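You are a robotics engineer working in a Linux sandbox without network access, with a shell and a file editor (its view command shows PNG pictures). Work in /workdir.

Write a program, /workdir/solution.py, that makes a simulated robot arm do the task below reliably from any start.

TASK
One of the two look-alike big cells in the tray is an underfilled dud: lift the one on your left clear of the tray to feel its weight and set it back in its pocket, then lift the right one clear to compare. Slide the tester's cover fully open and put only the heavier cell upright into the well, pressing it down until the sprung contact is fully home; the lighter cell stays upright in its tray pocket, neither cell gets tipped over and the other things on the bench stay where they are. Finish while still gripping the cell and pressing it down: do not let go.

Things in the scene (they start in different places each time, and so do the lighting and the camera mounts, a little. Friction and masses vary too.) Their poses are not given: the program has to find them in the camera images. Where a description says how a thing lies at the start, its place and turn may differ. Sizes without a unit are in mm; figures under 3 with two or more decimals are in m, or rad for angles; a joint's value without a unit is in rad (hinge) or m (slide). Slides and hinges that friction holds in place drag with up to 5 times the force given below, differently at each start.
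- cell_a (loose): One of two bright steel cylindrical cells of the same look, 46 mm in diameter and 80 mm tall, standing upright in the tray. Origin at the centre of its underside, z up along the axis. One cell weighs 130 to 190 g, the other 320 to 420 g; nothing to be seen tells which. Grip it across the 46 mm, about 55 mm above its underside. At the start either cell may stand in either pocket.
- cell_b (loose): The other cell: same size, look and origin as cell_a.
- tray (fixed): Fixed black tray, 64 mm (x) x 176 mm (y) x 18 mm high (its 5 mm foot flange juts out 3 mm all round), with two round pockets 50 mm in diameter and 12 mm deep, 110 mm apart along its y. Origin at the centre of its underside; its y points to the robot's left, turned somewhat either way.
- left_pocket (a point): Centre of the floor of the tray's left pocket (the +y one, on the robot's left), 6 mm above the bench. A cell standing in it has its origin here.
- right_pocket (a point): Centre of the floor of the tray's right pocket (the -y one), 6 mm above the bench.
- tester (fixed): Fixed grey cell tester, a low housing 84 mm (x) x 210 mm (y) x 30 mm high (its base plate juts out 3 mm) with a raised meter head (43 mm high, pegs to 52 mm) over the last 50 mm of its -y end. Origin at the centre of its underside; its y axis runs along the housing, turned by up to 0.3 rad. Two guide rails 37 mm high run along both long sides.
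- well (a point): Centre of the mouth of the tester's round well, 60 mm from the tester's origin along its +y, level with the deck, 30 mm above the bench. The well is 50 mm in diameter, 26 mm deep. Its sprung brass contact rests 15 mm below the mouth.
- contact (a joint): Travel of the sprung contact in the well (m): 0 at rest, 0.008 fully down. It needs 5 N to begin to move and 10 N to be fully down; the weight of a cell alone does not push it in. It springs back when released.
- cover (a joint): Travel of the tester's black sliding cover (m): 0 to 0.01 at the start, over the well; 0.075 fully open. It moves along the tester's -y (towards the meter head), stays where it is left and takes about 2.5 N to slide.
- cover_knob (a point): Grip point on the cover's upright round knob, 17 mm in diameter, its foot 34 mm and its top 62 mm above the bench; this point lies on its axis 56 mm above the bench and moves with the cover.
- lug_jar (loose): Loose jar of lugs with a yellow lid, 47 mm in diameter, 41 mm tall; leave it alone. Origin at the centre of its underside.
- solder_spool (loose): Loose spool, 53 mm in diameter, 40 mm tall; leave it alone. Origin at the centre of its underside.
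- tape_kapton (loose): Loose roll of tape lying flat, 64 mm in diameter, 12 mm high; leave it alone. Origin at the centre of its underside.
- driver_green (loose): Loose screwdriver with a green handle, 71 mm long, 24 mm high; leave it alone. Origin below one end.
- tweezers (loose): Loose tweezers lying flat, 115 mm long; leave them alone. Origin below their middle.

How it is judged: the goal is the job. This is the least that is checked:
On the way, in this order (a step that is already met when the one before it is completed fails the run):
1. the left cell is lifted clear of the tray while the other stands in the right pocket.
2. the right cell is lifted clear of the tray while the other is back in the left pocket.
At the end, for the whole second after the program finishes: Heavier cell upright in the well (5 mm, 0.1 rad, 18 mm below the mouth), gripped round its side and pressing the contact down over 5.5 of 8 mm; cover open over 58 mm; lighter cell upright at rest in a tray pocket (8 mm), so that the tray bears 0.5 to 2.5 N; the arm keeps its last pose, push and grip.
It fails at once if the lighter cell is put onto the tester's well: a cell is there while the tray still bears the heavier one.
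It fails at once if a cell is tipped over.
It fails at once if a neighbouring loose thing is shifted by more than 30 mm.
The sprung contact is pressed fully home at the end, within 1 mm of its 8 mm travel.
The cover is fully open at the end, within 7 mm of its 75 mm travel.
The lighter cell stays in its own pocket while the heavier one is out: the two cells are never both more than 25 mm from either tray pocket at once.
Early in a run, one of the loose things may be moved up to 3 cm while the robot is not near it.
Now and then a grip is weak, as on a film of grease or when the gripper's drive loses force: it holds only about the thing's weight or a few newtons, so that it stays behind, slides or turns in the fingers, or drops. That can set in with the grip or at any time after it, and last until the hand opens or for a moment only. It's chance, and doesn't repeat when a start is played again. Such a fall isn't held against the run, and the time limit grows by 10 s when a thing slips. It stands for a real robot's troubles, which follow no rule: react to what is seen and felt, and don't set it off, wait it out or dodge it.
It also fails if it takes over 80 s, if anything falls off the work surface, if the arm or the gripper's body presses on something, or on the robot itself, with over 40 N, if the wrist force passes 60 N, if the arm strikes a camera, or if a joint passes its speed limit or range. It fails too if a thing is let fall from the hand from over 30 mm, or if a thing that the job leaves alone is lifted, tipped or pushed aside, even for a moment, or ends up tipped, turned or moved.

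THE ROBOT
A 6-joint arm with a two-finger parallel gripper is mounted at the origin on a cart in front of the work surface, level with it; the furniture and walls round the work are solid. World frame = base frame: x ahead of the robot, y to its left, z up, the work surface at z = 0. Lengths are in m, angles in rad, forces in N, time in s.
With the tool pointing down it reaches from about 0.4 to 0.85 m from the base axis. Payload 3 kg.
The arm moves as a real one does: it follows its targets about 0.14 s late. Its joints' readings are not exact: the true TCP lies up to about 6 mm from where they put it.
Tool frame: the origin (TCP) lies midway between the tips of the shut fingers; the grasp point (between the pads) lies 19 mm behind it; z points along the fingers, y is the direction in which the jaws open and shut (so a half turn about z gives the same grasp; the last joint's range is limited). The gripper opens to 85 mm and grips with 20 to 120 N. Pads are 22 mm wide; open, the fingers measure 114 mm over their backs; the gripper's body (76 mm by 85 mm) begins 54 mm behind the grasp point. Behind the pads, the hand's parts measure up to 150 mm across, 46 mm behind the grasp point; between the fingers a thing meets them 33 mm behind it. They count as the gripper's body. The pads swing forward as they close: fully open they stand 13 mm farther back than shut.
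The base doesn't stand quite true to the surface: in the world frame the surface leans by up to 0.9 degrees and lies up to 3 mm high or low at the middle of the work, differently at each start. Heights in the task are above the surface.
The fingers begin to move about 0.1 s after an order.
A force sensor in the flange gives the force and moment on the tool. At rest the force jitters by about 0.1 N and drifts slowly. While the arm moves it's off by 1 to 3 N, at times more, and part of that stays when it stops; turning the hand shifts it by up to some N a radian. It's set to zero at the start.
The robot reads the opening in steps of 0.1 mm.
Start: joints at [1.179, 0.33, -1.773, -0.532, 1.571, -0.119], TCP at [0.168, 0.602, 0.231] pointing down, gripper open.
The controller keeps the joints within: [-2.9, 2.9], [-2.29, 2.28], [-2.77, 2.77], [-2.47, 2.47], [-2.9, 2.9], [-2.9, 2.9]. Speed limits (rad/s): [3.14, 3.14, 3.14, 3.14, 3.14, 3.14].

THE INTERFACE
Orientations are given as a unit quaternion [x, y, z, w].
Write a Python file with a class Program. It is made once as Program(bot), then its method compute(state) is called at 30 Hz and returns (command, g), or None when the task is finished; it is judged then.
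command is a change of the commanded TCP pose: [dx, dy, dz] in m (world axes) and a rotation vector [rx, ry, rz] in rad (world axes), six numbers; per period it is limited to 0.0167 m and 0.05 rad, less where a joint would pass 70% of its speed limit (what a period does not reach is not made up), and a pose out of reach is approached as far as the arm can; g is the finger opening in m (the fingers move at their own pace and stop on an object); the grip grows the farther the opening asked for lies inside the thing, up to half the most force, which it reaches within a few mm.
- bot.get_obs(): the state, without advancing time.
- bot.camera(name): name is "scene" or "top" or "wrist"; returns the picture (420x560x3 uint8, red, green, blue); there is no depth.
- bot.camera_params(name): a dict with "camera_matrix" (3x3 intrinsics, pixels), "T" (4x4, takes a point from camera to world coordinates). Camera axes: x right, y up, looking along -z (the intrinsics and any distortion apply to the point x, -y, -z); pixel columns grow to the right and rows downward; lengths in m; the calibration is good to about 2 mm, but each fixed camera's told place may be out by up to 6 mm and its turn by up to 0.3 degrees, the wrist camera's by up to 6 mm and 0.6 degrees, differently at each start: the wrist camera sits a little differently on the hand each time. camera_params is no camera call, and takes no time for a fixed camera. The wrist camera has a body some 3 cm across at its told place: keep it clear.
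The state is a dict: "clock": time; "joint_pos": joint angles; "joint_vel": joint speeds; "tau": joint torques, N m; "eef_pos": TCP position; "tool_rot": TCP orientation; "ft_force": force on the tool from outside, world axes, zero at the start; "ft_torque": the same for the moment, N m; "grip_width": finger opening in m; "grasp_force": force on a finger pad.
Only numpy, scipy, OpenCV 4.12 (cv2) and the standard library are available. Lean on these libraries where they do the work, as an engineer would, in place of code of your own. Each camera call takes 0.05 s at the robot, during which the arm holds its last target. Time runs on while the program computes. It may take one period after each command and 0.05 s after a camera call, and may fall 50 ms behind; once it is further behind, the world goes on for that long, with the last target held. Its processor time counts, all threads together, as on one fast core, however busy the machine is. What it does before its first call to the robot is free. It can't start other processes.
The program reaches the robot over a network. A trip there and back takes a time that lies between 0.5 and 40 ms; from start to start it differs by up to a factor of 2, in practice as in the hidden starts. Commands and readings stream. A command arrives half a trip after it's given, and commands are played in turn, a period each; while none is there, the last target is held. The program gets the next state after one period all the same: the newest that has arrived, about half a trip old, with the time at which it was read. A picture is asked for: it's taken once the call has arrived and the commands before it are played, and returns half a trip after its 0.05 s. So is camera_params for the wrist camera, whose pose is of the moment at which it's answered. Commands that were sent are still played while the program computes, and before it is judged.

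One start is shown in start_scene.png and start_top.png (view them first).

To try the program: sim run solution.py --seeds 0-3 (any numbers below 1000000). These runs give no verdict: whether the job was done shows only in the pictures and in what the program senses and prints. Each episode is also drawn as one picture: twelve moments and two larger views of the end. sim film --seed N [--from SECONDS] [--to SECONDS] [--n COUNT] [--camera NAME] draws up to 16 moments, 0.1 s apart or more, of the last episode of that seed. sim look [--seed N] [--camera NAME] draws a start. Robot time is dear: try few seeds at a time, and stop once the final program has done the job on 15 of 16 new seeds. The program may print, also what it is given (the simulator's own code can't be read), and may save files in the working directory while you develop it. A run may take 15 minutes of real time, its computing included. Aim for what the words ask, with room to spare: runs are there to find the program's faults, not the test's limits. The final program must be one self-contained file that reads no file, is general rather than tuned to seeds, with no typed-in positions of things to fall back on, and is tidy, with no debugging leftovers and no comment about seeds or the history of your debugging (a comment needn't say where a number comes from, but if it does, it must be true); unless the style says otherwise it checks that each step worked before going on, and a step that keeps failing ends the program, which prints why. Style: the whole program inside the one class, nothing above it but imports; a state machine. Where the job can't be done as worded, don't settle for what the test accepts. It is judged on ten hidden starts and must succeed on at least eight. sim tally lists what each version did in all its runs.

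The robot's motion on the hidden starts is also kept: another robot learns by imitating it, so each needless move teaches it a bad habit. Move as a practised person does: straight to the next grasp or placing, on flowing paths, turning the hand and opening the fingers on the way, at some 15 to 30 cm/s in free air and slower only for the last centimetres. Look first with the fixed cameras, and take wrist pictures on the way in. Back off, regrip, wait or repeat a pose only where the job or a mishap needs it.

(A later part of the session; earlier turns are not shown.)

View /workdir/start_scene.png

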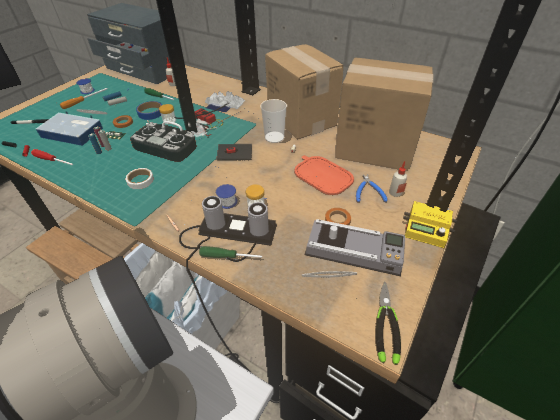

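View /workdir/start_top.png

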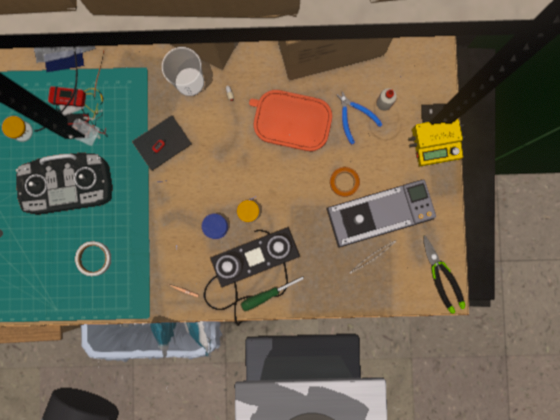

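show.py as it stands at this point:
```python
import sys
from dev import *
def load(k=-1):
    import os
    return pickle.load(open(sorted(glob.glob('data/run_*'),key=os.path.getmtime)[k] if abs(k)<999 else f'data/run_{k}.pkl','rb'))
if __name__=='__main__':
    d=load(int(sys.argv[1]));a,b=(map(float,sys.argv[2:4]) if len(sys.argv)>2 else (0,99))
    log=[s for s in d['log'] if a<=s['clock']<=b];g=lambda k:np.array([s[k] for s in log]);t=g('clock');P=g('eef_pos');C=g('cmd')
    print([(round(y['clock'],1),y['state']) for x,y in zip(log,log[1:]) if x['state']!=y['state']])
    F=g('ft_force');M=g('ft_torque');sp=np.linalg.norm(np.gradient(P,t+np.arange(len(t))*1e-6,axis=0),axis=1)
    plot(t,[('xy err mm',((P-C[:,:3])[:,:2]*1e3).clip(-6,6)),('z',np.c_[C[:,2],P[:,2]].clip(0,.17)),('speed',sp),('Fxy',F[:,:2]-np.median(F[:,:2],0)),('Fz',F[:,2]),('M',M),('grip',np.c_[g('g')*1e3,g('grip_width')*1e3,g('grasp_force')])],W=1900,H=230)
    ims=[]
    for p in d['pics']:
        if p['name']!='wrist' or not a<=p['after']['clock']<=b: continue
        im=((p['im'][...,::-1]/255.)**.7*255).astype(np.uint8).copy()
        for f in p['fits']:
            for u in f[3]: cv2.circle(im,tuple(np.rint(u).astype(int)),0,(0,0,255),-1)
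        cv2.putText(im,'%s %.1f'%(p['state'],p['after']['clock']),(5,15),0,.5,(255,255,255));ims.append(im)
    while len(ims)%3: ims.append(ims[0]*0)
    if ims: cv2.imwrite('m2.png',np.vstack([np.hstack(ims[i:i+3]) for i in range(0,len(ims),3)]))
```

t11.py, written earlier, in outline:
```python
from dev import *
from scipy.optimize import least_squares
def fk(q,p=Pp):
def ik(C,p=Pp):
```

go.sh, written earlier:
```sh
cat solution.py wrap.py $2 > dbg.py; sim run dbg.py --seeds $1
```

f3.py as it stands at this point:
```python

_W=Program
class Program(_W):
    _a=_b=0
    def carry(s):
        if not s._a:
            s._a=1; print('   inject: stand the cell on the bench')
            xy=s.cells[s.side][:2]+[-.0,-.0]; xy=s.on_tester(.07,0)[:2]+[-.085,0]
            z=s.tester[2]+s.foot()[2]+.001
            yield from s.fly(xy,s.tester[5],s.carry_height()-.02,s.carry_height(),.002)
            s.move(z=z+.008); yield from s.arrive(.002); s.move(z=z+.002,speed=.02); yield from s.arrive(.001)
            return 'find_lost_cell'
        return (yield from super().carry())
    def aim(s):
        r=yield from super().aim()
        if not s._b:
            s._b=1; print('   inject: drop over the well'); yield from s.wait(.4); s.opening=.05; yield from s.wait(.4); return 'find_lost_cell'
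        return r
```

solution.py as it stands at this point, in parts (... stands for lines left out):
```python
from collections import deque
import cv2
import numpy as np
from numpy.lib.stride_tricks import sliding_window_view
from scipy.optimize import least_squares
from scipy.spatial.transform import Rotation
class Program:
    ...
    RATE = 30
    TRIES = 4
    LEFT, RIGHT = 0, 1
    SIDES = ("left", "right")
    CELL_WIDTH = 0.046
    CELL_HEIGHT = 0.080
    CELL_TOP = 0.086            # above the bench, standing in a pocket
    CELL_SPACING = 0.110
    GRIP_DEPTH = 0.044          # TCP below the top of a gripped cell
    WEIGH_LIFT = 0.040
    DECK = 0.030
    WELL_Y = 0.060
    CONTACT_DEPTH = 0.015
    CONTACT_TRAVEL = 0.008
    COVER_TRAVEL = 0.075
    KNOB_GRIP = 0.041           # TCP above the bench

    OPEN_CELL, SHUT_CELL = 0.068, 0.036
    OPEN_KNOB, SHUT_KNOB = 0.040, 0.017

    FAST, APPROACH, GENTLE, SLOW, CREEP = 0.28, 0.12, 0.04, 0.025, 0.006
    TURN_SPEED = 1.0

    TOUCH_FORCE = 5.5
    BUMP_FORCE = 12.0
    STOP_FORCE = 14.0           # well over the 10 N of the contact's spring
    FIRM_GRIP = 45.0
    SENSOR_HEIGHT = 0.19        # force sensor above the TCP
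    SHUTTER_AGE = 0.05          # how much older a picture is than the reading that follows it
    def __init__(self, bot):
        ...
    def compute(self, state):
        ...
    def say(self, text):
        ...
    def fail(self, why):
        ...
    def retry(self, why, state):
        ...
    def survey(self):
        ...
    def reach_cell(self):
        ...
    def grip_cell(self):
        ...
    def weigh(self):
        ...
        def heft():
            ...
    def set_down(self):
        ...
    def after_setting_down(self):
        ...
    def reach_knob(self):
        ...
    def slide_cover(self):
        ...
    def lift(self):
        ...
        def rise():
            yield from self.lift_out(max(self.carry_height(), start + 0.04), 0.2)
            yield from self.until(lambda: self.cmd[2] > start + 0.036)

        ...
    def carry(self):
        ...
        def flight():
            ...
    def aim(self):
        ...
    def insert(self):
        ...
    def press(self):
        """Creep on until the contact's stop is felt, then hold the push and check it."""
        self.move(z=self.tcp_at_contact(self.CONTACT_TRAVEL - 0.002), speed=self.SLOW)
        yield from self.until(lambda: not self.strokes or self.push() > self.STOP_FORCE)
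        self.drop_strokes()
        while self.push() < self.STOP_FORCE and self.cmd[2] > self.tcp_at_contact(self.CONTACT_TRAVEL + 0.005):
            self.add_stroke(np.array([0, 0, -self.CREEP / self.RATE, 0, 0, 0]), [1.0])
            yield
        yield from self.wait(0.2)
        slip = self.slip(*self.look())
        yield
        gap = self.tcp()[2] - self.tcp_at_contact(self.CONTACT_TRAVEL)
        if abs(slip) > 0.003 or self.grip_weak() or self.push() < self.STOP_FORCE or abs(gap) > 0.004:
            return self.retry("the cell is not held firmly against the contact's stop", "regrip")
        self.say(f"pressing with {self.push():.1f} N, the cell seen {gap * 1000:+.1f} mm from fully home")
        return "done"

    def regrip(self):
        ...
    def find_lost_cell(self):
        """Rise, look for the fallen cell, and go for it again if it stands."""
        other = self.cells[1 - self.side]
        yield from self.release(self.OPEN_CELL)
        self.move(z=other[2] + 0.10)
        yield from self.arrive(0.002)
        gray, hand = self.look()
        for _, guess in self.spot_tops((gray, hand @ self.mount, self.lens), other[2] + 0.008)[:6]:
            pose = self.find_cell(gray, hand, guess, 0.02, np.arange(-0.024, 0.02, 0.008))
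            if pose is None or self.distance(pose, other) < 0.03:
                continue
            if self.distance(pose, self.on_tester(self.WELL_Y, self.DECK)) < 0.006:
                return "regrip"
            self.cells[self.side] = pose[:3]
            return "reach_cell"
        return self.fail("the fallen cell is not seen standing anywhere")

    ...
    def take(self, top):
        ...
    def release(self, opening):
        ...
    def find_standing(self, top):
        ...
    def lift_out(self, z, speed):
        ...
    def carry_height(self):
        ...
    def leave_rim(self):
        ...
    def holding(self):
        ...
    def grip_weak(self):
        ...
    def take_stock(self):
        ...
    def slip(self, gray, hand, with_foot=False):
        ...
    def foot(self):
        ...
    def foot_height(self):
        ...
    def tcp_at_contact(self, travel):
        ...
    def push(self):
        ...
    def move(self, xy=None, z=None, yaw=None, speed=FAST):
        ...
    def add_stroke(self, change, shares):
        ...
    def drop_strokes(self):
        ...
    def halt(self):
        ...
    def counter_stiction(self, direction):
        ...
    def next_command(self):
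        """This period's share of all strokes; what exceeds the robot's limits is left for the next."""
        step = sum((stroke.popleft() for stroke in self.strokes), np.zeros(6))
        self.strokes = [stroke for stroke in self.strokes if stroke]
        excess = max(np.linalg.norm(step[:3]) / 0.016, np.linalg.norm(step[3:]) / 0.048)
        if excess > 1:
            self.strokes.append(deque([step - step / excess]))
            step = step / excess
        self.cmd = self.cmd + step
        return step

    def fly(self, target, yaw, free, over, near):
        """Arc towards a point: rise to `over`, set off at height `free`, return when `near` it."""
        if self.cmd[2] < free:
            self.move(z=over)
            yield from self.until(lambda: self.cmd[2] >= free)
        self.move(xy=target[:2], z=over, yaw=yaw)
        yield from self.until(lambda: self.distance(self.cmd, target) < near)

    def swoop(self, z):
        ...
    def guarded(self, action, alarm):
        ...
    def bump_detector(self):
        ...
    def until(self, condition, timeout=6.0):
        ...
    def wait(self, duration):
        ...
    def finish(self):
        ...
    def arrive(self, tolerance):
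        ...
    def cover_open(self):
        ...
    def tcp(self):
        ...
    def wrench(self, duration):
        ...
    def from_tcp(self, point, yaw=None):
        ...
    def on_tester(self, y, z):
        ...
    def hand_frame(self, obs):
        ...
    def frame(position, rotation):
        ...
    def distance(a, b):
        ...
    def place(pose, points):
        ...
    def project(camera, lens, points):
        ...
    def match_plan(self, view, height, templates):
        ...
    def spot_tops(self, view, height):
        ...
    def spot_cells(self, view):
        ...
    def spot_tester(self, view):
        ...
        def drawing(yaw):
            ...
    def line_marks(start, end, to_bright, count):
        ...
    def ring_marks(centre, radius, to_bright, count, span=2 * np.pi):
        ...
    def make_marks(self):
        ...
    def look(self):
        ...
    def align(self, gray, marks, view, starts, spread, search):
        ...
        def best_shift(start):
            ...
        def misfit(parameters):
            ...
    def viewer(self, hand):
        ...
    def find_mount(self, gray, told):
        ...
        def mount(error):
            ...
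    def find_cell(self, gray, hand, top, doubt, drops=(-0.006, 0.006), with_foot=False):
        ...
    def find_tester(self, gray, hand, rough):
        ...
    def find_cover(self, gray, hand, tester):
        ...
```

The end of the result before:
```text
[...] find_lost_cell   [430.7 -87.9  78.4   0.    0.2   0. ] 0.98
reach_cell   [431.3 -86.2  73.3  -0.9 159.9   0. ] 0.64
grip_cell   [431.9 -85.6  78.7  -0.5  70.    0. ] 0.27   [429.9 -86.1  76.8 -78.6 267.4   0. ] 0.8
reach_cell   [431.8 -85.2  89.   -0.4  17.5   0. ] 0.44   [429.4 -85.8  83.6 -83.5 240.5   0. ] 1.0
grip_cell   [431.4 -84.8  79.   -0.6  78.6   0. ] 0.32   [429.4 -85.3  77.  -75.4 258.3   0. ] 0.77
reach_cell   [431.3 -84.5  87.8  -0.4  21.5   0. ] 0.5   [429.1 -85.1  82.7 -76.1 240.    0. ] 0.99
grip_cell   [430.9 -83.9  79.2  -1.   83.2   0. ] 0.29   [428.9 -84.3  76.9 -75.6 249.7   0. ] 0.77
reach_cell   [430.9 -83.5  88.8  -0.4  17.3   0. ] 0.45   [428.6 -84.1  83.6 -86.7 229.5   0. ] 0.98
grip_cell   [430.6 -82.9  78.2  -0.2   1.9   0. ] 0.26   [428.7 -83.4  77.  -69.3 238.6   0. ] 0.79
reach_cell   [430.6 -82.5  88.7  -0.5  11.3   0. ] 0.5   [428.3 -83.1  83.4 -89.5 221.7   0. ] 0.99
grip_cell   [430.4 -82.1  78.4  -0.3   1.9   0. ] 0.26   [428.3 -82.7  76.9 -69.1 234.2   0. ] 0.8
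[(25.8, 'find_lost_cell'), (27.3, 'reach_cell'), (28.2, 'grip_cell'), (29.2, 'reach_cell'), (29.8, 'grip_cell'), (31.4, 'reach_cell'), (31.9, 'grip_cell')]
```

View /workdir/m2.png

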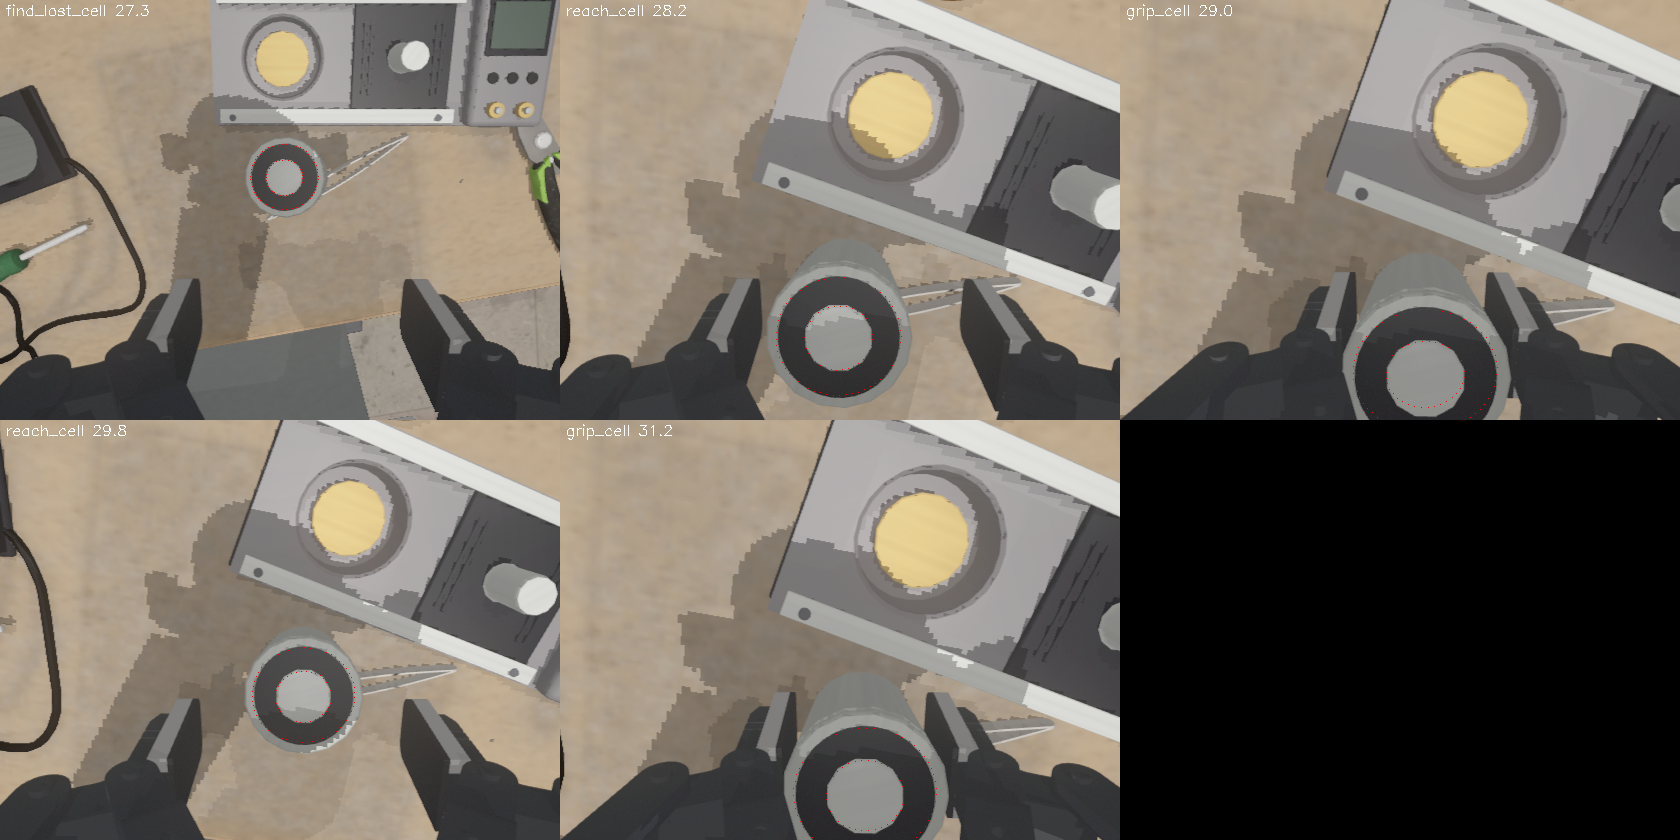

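```bash
cd /workdir; sed -i 's/xy=s.on_tester(.07,0)\[:2\]+\[-.085,0\]/xy=s.on_tester(.09,0)[:2]+[-.125,0]/' f3.py; bash go.sh 16 f3.py
```

```text
seed 16: ran (26.02 s, 0.07 s of it while the program computed)
  peaks (forces smoothed over 0.04 s; joint_speed as a share of its limit): {'wrist_N': 57.82, 'joint_speed': 0.61}
  printed:
      5.8 s weigh: the left cell weighs 1.95 N
     11.3 s weigh: the right cell weighs 4.05 N
     12.9 s set_down: the right cell is the heavier
     16.9 s slide_cover: the cover is open by 74.8 mm
       inject: stand the cell on the bench
       fit 24.6 ['cell_marks'] [472.8, 19.0, 110.2, -0.0, 0.0, 0.0] 0.11 24ms
     24.6 s find_lost_cell: giving up: the fallen cell is not seen standing anywhere
    data/run_222937021.pkl
seed 16 drawn, picture: /workdir/pics/film_23_16.png
1 run
```

```bash
cd /workdir; python3 show.py -1 19 30; sim film --seed 16 --from 20.5 --to 24.6 --n 12 --camera wrist
```

View /workdir/m.png

View /workdir/m2.png

```text
[(19.7, 'lift'), (20.4, 'carry'), (23.2, 'find_lost_cell'), (24.6, 'failed')]
picture: /workdir/pics/part_3_16.png
```

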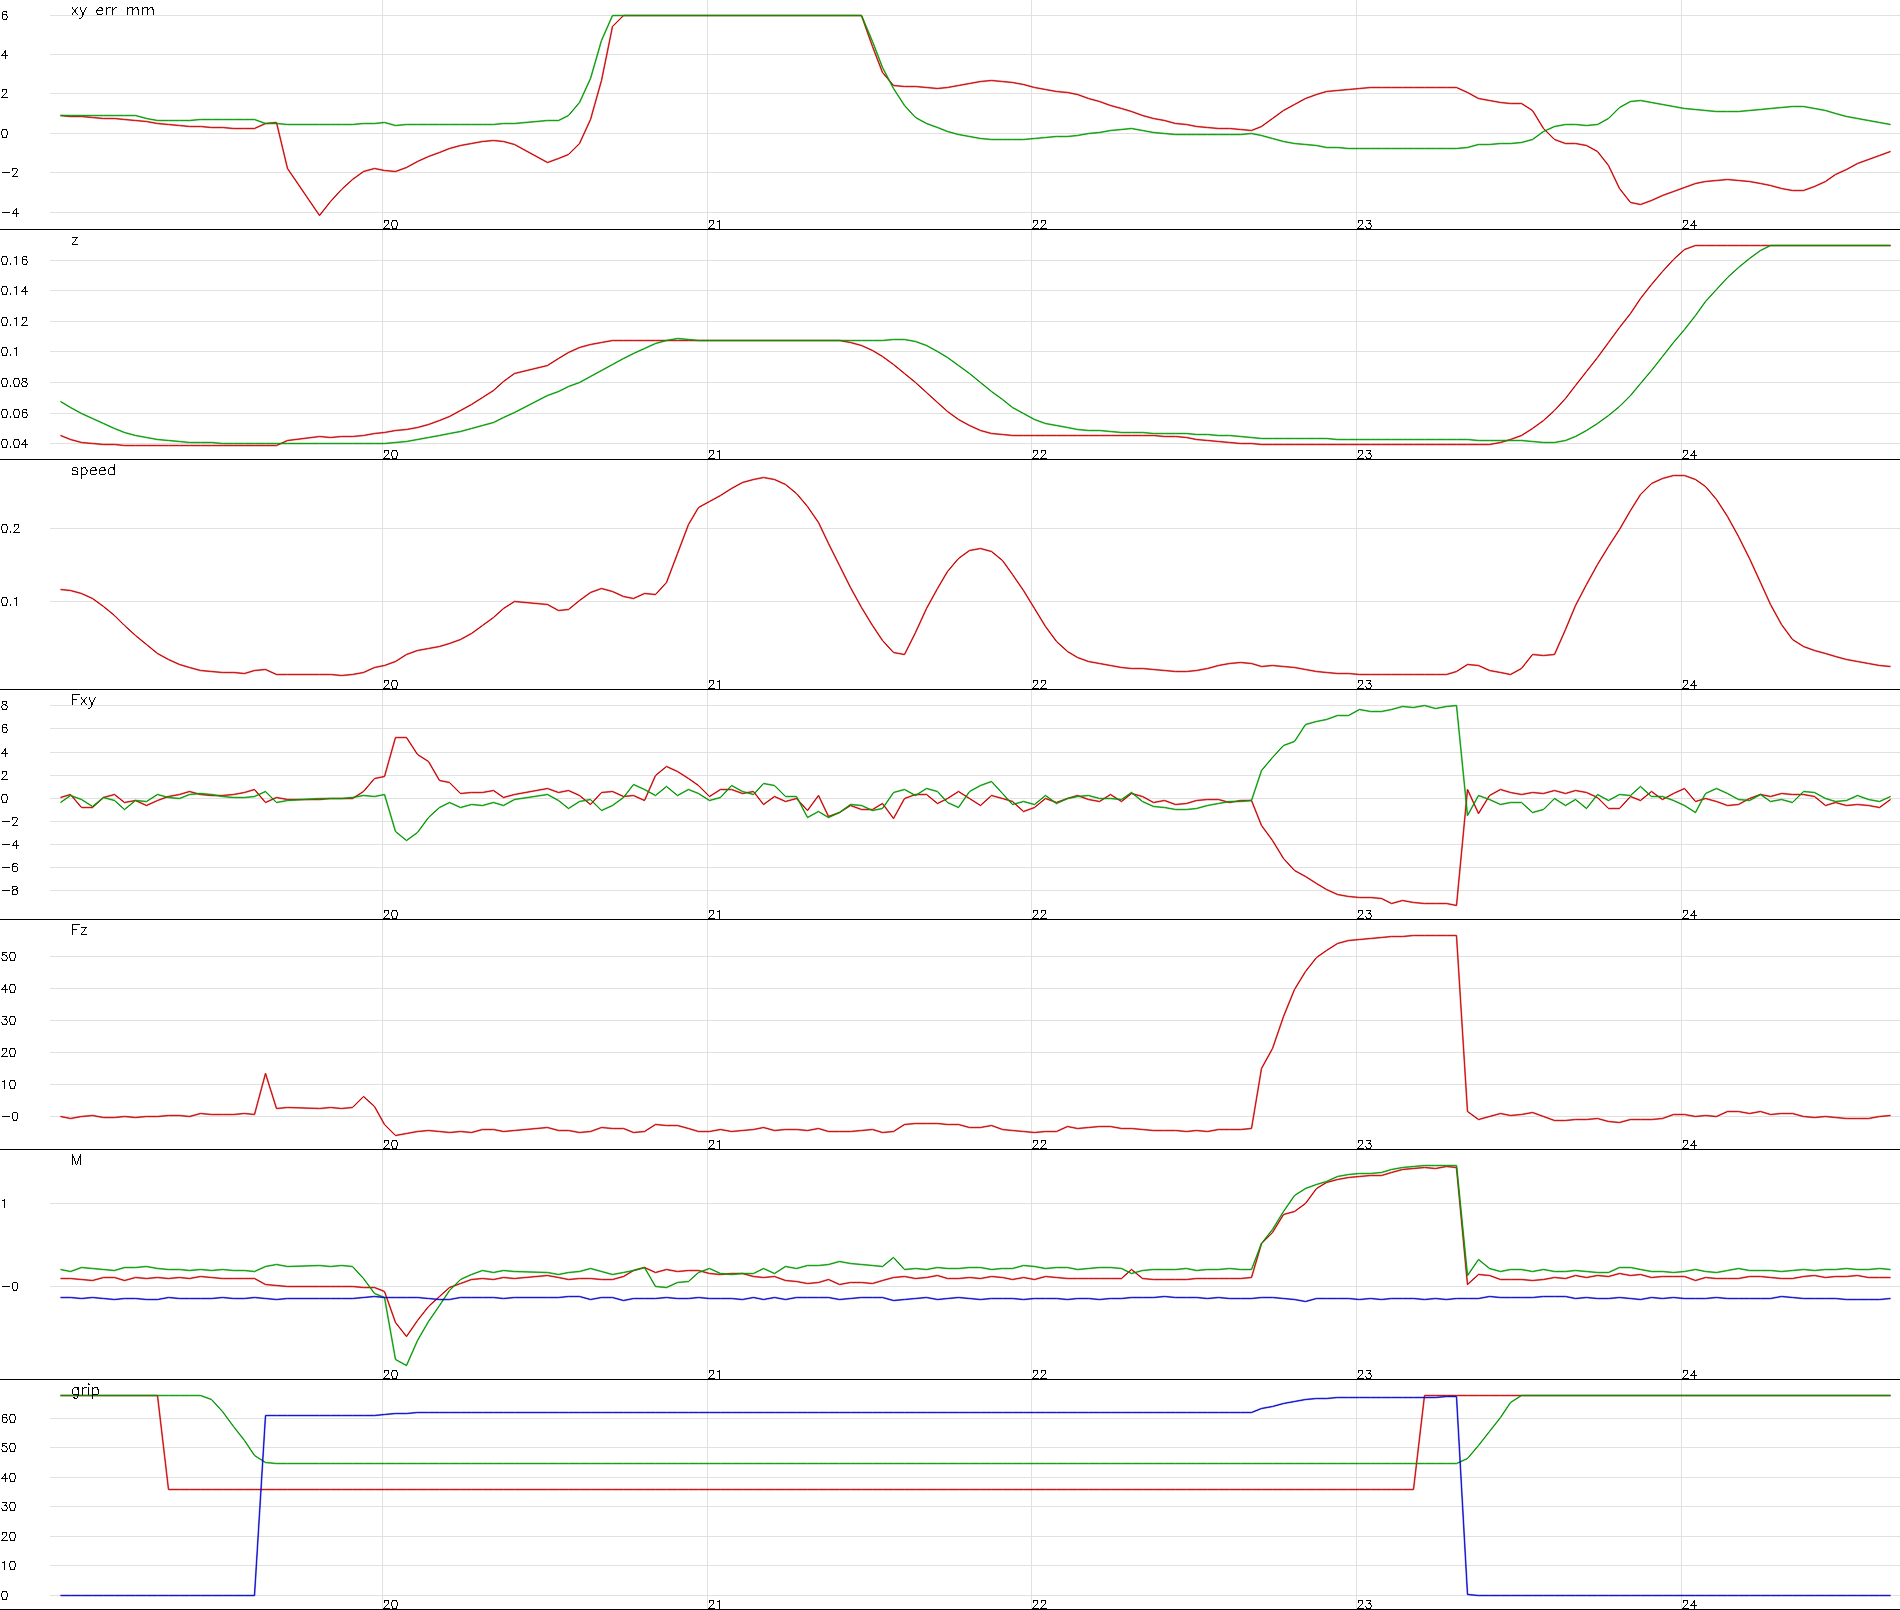

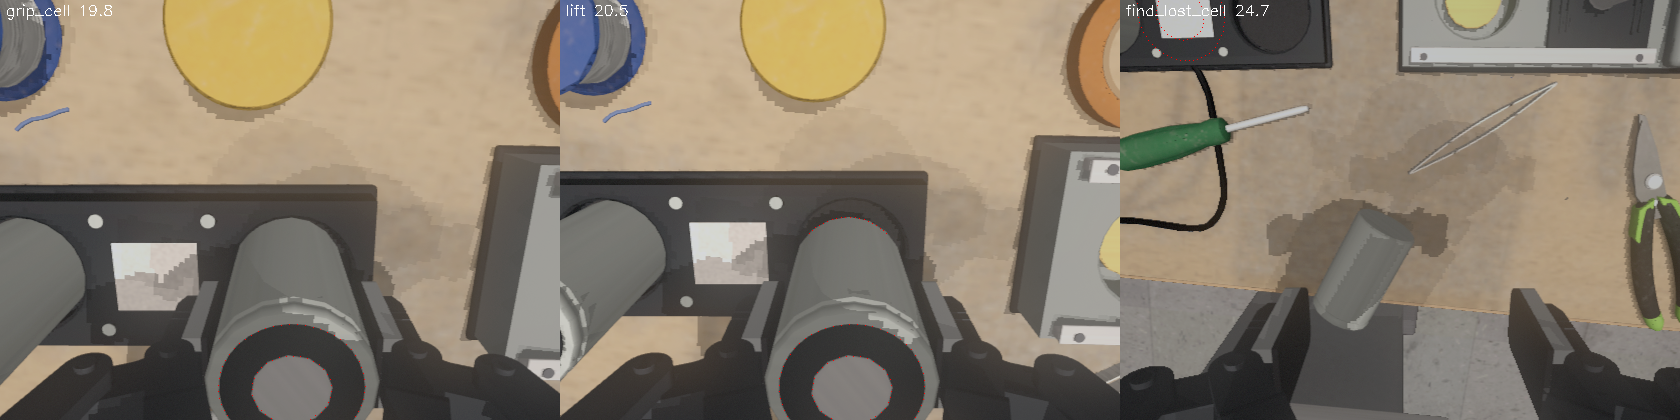

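```bash
cd /workdir; python3 - <<'E'
from t11 import *
from show import load
import os
for r in (.36,.385,.42,.46,.52):
    for z in (.03,.08,.14):
        P=np.array([r,0,z]);J=(ik(P+np.eye(3)*1e-4)-ik(P[None]))/1e-4
        print(r,z,np.linalg.norm(J,axis=0).round(1),np.abs(J[2]).round(1))
for f in sorted(glob.glob('data/run_*'),key=os.path.getmtime)[5:]:
    log=pickle.load(open(f,'rb'))['log'];C=np.array([s['cmd'] for s in log]);v=np.abs(np.diff(ik(C[:,:3]),axis=0)).max(1)*30/3.14
    print(round(v.max(),2),log[v.argmax()]['state'],np.hypot(*C[v.argmax(),:2]).round(3))
E
```

```text
0.36 0.03 [2.8 8.5 3.3 9.8] [0.  7.8 0.5 7.3]
0.36 0.08 [2.8 8.2 3.3 9.5] [0.  8.2 0.8 9. ]
0.36 0.14 [2.8 6.7 3.2 7.6] [0.  5.7 1.9 7.6]
0.385 0.03 [2.6 6.9 3.3 7.9] [0.  6.7 0.4 6.3]
0.385 0.08 [2.6 6.7 3.3 7.8] [0.  6.7 0.7 7.4]
0.385 0.14 [2.6 5.8 3.2 6.7] [0.  5.  1.7 6.7]
0.42 0.03 [2.4 5.5 3.2 6.3] [0.  5.5 0.3 5.1]
0.42 0.08 [2.4 5.4 3.2 6.3] [0.  5.3 0.5 5.9]
0.42 0.14 [2.4 5.  3.2 5.7] [0.  4.2 1.4 5.7]
0.46 0.03 [2.2 4.5 3.2 5.2] [0.  4.5 0.3 4.3]
0.46 0.08 [2.2 4.5 3.2 5.2] [0.  4.3 0.4 4.8]
0.46 0.14 [2.2 4.2 3.3 4.9] [0.  3.6 1.2 4.8]
0.52 0.03 [1.9 3.7 3.3 4.2] [0.  3.6 0.2 3.4]
0.52 0.08 [1.9 3.7 3.3 4.2] [0.  3.4 0.4 3.7]
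0.52 0.14 [1.9 3.5 3.4 4.1] [0.  2.9 1.  3.9]
0.33 reach_knob 0.501
0.36 reach_cell 0.454
0.4 reach_cell 0.438
0.42 reach_cell 0.42
0.37 reach_knob 0.47
0.31 reach_knob 0.523
0.27 set_down 0.5
0.37 find_lost_cell 0.469
0.58 aim 0.532
0.41 reach_knob 0.457
0.51 reach_cell 0.429
0.64 find_lost_cell 0.391
```

```bash
cd /workdir; python3 - <<'E'
s=open('solution.py').read()
def rep(a,b):
    global s
    assert s.count(a)==1,a
    s=s.replace(a,b)
rep('''        excess = max(np.linalg.norm(step[:3]) / 0.016, np.linalg.norm(step[3:]) / 0.048)
''','''        # The nearer the hand is to the base, the faster the joints must turn for the same step.
        longest = np.clip(0.06 * (np.linalg.norm(self.cmd[:2]) - 0.24), 0.005, 0.016)
        excess = max(np.linalg.norm(step[:3]) / longest, np.linalg.norm(step[3:]) / 0.048)
''')
rep('''            self.move(z=over)
''','''            self.move(z=over, speed=self.RISE)
''')
rep("self.move(z=other[2] + 0.10)","self.move(z=other[2] + 0.10, speed=self.RISE)")
rep("start + 0.04), 0.2)","start + 0.04), self.RISE)")
rep("FAST, APPROACH, GENTLE, SLOW, CREEP = 0.28, 0.12,","FAST, RISE, APPROACH, GENTLE, SLOW, CREEP = 0.28, 0.20, 0.12,")
open('solution.py','w').write(s)
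f=open('f3.py').read()
f=f.replace("s.move(z=z+.008); yield from s.arrive(.002); s.move(z=z+.002,speed=.02); yield from s.arrive(.001)","s.move(z=z+.015); yield from s.arrive(.002); s.hanging=s.wrench(.2); s.move(z=z-.004,speed=.01); yield from s.guarded(s.finish(),lambda:s.push()>3)").replace("s.on_tester(.09,0)[:2]+[-.125,0]","s.on_tester(.135,0)[:2]+[-.085,0]")
open('f3.py','w').write(f)
E
bash go.sh 17 f3.py
```

```text
seed 17: ran (39.04 s, 0.06 s of it while the program computed)
  peaks (forces smoothed over 0.04 s; joint_speed as a share of its limit): {'wrist_N': 24.6, 'joint_speed': 0.55}
  printed:
      5.3 s weigh: the left cell weighs 4.51 N
     11.0 s weigh: the right cell weighs 1.91 N
     12.5 s set_down: the left cell is the heavier
     16.6 s slide_cover: the cover is open by 74.4 mm
     20.6 s lift: the cell slipped as it was lifted
       inject: stand the cell on the bench
       inject: drop over the well
     37.7 s press: pressing with 28.4 N, the cell seen -1.2 mm from fully home
    data/run_223049371.pkl
seed 17 drawn, picture: /workdir/pics/film_24_17.png
1 run
```

```bash
cd /workdir; awk 'length>120{print FILENAME": "FNR}' solution.py; python3 - <<'E'
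import re
s=open('/workdir/solution.py').read()
for n in set(re.findall(r'def (\w+)',s)+re.findall(r'\b([A-Z][A-Z_]+)\b',s)):
    if len(re.findall(r'\b'+n+r'\b',s))<2: print('once:',n)
print(len(s.splitlines()))
E
sim run solution.py --seeds 100-103
```

```text
once: compute
once: TM_CCOEFF_NORMED
once: BORDER_REPLICATE
once: __init__
785
seed 100: ran (26.5 s)
  peaks (forces smoothed over 0.04 s; joint_speed as a share of its limit): {'wrist_N': 27.72, 'joint_speed': 0.34}
  printed:
      5.4 s weigh: the left cell weighs 4.37 N
     11.3 s weigh: the right cell weighs 1.68 N
     12.8 s set_down: the left cell is the heavier
     16.7 s slide_cover: the cover is open by 74.8 mm
     25.2 s press: pressing with 29.6 N, the cell seen -0.2 mm from fully home
seed 101: ran (25.51 s)
  peaks (forces smoothed over 0.04 s; joint_speed as a share of its limit): {'wrist_N': 30.57, 'joint_speed': 0.29}
  printed:
      5.5 s weigh: the left cell weighs 1.98 N
     11.1 s weigh: the right cell weighs 4.57 N
     12.6 s set_down: the right cell is the heavier
     16.5 s slide_cover: the cover is open by 74.9 mm
     24.2 s press: pressing with 33.7 N, the cell seen -2.7 mm from fully home
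seed 102: ran (25.57 s)
  peaks (forces smoothed over 0.04 s; joint_speed as a share of its limit): {'wrist_N': 25.69, 'joint_speed': 0.44}
  printed:
      5.5 s weigh: the left cell weighs 2.33 N
     11.1 s weigh: the right cell weighs 3.59 N
     12.6 s set_down: the right cell is the heavier
     16.7 s slide_cover: the cover is open by 74.7 mm
     24.3 s press: pressing with 28.5 N, the cell seen -0.3 mm from fully home
seed 103: ran (26.41 s)
  peaks (forces smoothed over 0.04 s; joint_speed as a share of its limit): {'wrist_N': 29.33, 'joint_speed': 0.28}
  printed:
      5.5 s weigh: the left cell weighs 4.43 N
     11.1 s weigh: the right cell weighs 2.43 N
     12.6 s set_down: the left cell is the heavier
     16.5 s slide_cover: the cover is open by 74.7 mm
     25.1 s press: pressing with 32.6 N, the cell seen -0.6 mm from fully home
seed 100 drawn, picture: /workdir/pics/film_28_100.png
seed 101 drawn, picture: /workdir/pics/film_28_101.png
seed 102 drawn, picture: /workdir/pics/film_28_102.png
seed 103 drawn, picture: /workdir/pics/film_28_103.png
4 run
```

```bash
cd /workdir; sed -i 's/self.CONTACT_TRAVEL + 0.005)/self.CONTACT_TRAVEL + 0.007)/; s/or abs(gap) > 0.004:/or gap > 0.004:/' solution.py; grep -n "0.007)\|gap > " solution.py; sim run solution.py --seeds 200-203;  sim run solution.py --seeds 204-207
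```

View /workdir/pics/film_28_101.png

```text
322:        while self.push() < self.STOP_FORCE and self.cmd[2] > self.tcp_at_contact(self.CONTACT_TRAVEL + 0.007):
329:        if abs(slip) > 0.003 or self.grip_weak() or self.push() < self.STOP_FORCE or gap > 0.004:
seed 200: ran (27.93 s, 0.05 s of it while the program computed)
  peaks (forces smoothed over 0.04 s; joint_speed as a share of its limit): {'wrist_N': 26.3, 'joint_speed': 0.23}
  printed:
      5.4 s weigh: the left cell weighs 4.70 N
     11.3 s weigh: the right cell weighs 2.53 N
     12.8 s set_down: the left cell is the heavier
     17.3 s slide_cover: the cover is open by 74.5 mm
     26.6 s press: pressing with 29.4 N, the cell seen -1.1 mm from fully home
seed 201: ran (27.27 s, 0.08 s of it while the program computed)
  peaks (forces smoothed over 0.04 s; joint_speed as a share of its limit): {'wrist_N': 23.3, 'joint_speed': 0.2}
  printed:
      5.4 s weigh: the left cell weighs 4.14 N
     11.0 s weigh: the right cell weighs 1.66 N
     12.8 s set_down: the left cell is the heavier
     17.2 s slide_cover: the cover is open by 74.6 mm
     26.0 s press: pressing with 26.3 N, the cell seen +3.0 mm from fully home
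seed 202: ran (25.66 s)
  peaks (forces smoothed over 0.04 s; joint_speed as a share of its limit): {'wrist_N': 24.59, 'joint_speed': 0.34}
  printed:
      5.5 s weigh: the left cell weighs 2.22 N
     11.1 s weigh: the right cell weighs 3.51 N
     12.6 s set_down: the right cell is the heavier
     16.6 s slide_cover: the cover is open by 74.6 mm
     24.4 s press: pressing with 27.1 N, the cell seen -1.0 mm from fully home
seed 203: stopped at 15.37 s: the force at the wrist passed 60 N (15.37 s)
  peaks (forces smoothed over 0.04 s; joint_speed as a share of its limit): {'wrist_N': 60.63, 'joint_speed': 0.23}
  printed:
      4.5 s weigh: the left cell slipped while it was weighed
      7.1 s weigh: the left cell weighs 3.50 N
     11.6 s weigh: the right cell slipped while it was weighed
     14.1 s weigh: the right cell weighs 1.96 N
seed 200 drawn, picture: /workdir/pics/film_32_200.png
seed 201 drawn, picture: /workdir/pics/film_32_201.png
seed 202 drawn, picture: /workdir/pics/film_32_202.png
seed 203 drawn, picture: /workdir/pics/film_32_203.png
4 run
seed 204: ran (26.94 s)
  peaks (forces smoothed over 0.04 s; joint_speed as a share of its limit): {'wrist_N': 24.8, 'joint_speed': 0.39}
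  printed:
      5.5 s weigh: the left cell weighs 4.41 N
     11.0 s weigh: the right cell weighs 1.54 N
     12.6 s set_down: the left cell is the heavier
     16.8 s slide_cover: the cover is open by 74.8 mm
     25.6 s press: pressing with 28.0 N, the cell seen -0.2 mm from fully home
seed 205: ran (26.88 s)
  peaks (forces smoothed over 0.04 s; joint_speed as a share of its limit): {'wrist_N': 25.4, 'joint_speed': 0.35}
  printed:
      5.7 s weigh: the left cell weighs 3.94 N
     11.3 s weigh: the right cell weighs 2.48 N
     12.9 s set_down: the left cell is the heavier
     16.9 s slide_cover: the cover is open by 75.0 mm
     25.6 s press: pressing with 27.5 N, the cell seen -1.4 mm from fully home
seed 206: ran (26.12 s)
  peaks (forces smoothed over 0.04 s; joint_speed as a share of its limit): {'wrist_N': 27.7, 'joint_speed': 0.3}
  printed:
      5.6 s weigh: the left cell weighs 1.96 N
     11.4 s weigh: the right cell weighs 4.37 N
     13.2 s set_down: the right cell is the heavier
     17.2 s slide_cover: the cover is open by 74.6 mm
     24.8 s press: pressing with 31.0 N, the cell seen -2.0 mm from fully home
seed 207: ran (26.32 s)
  peaks (forces smoothed over 0.04 s; joint_speed as a share of its limit): {'wrist_N': 22.33, 'joint_speed': 0.3}
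  printed:
      5.4 s weigh: the left cell weighs 2.62 N
     11.1 s weigh: the right cell weighs 3.87 N
     12.6 s set_down: the right cell is the heavier
     16.8 s slide_cover: the cover is open by 75.2 mm
     25.0 s press: pressing with 25.5 N, the cell seen -1.7 mm from fully home
seed 204 drawn, picture: /workdir/pics/film_36_204.png
seed 205 drawn, picture: /workdir/pics/film_36_205.png
seed 206 drawn, picture: /workdir/pics/film_36_206.png
seed 207 drawn, picture: /workdir/pics/film_36_207.png
4 run
```

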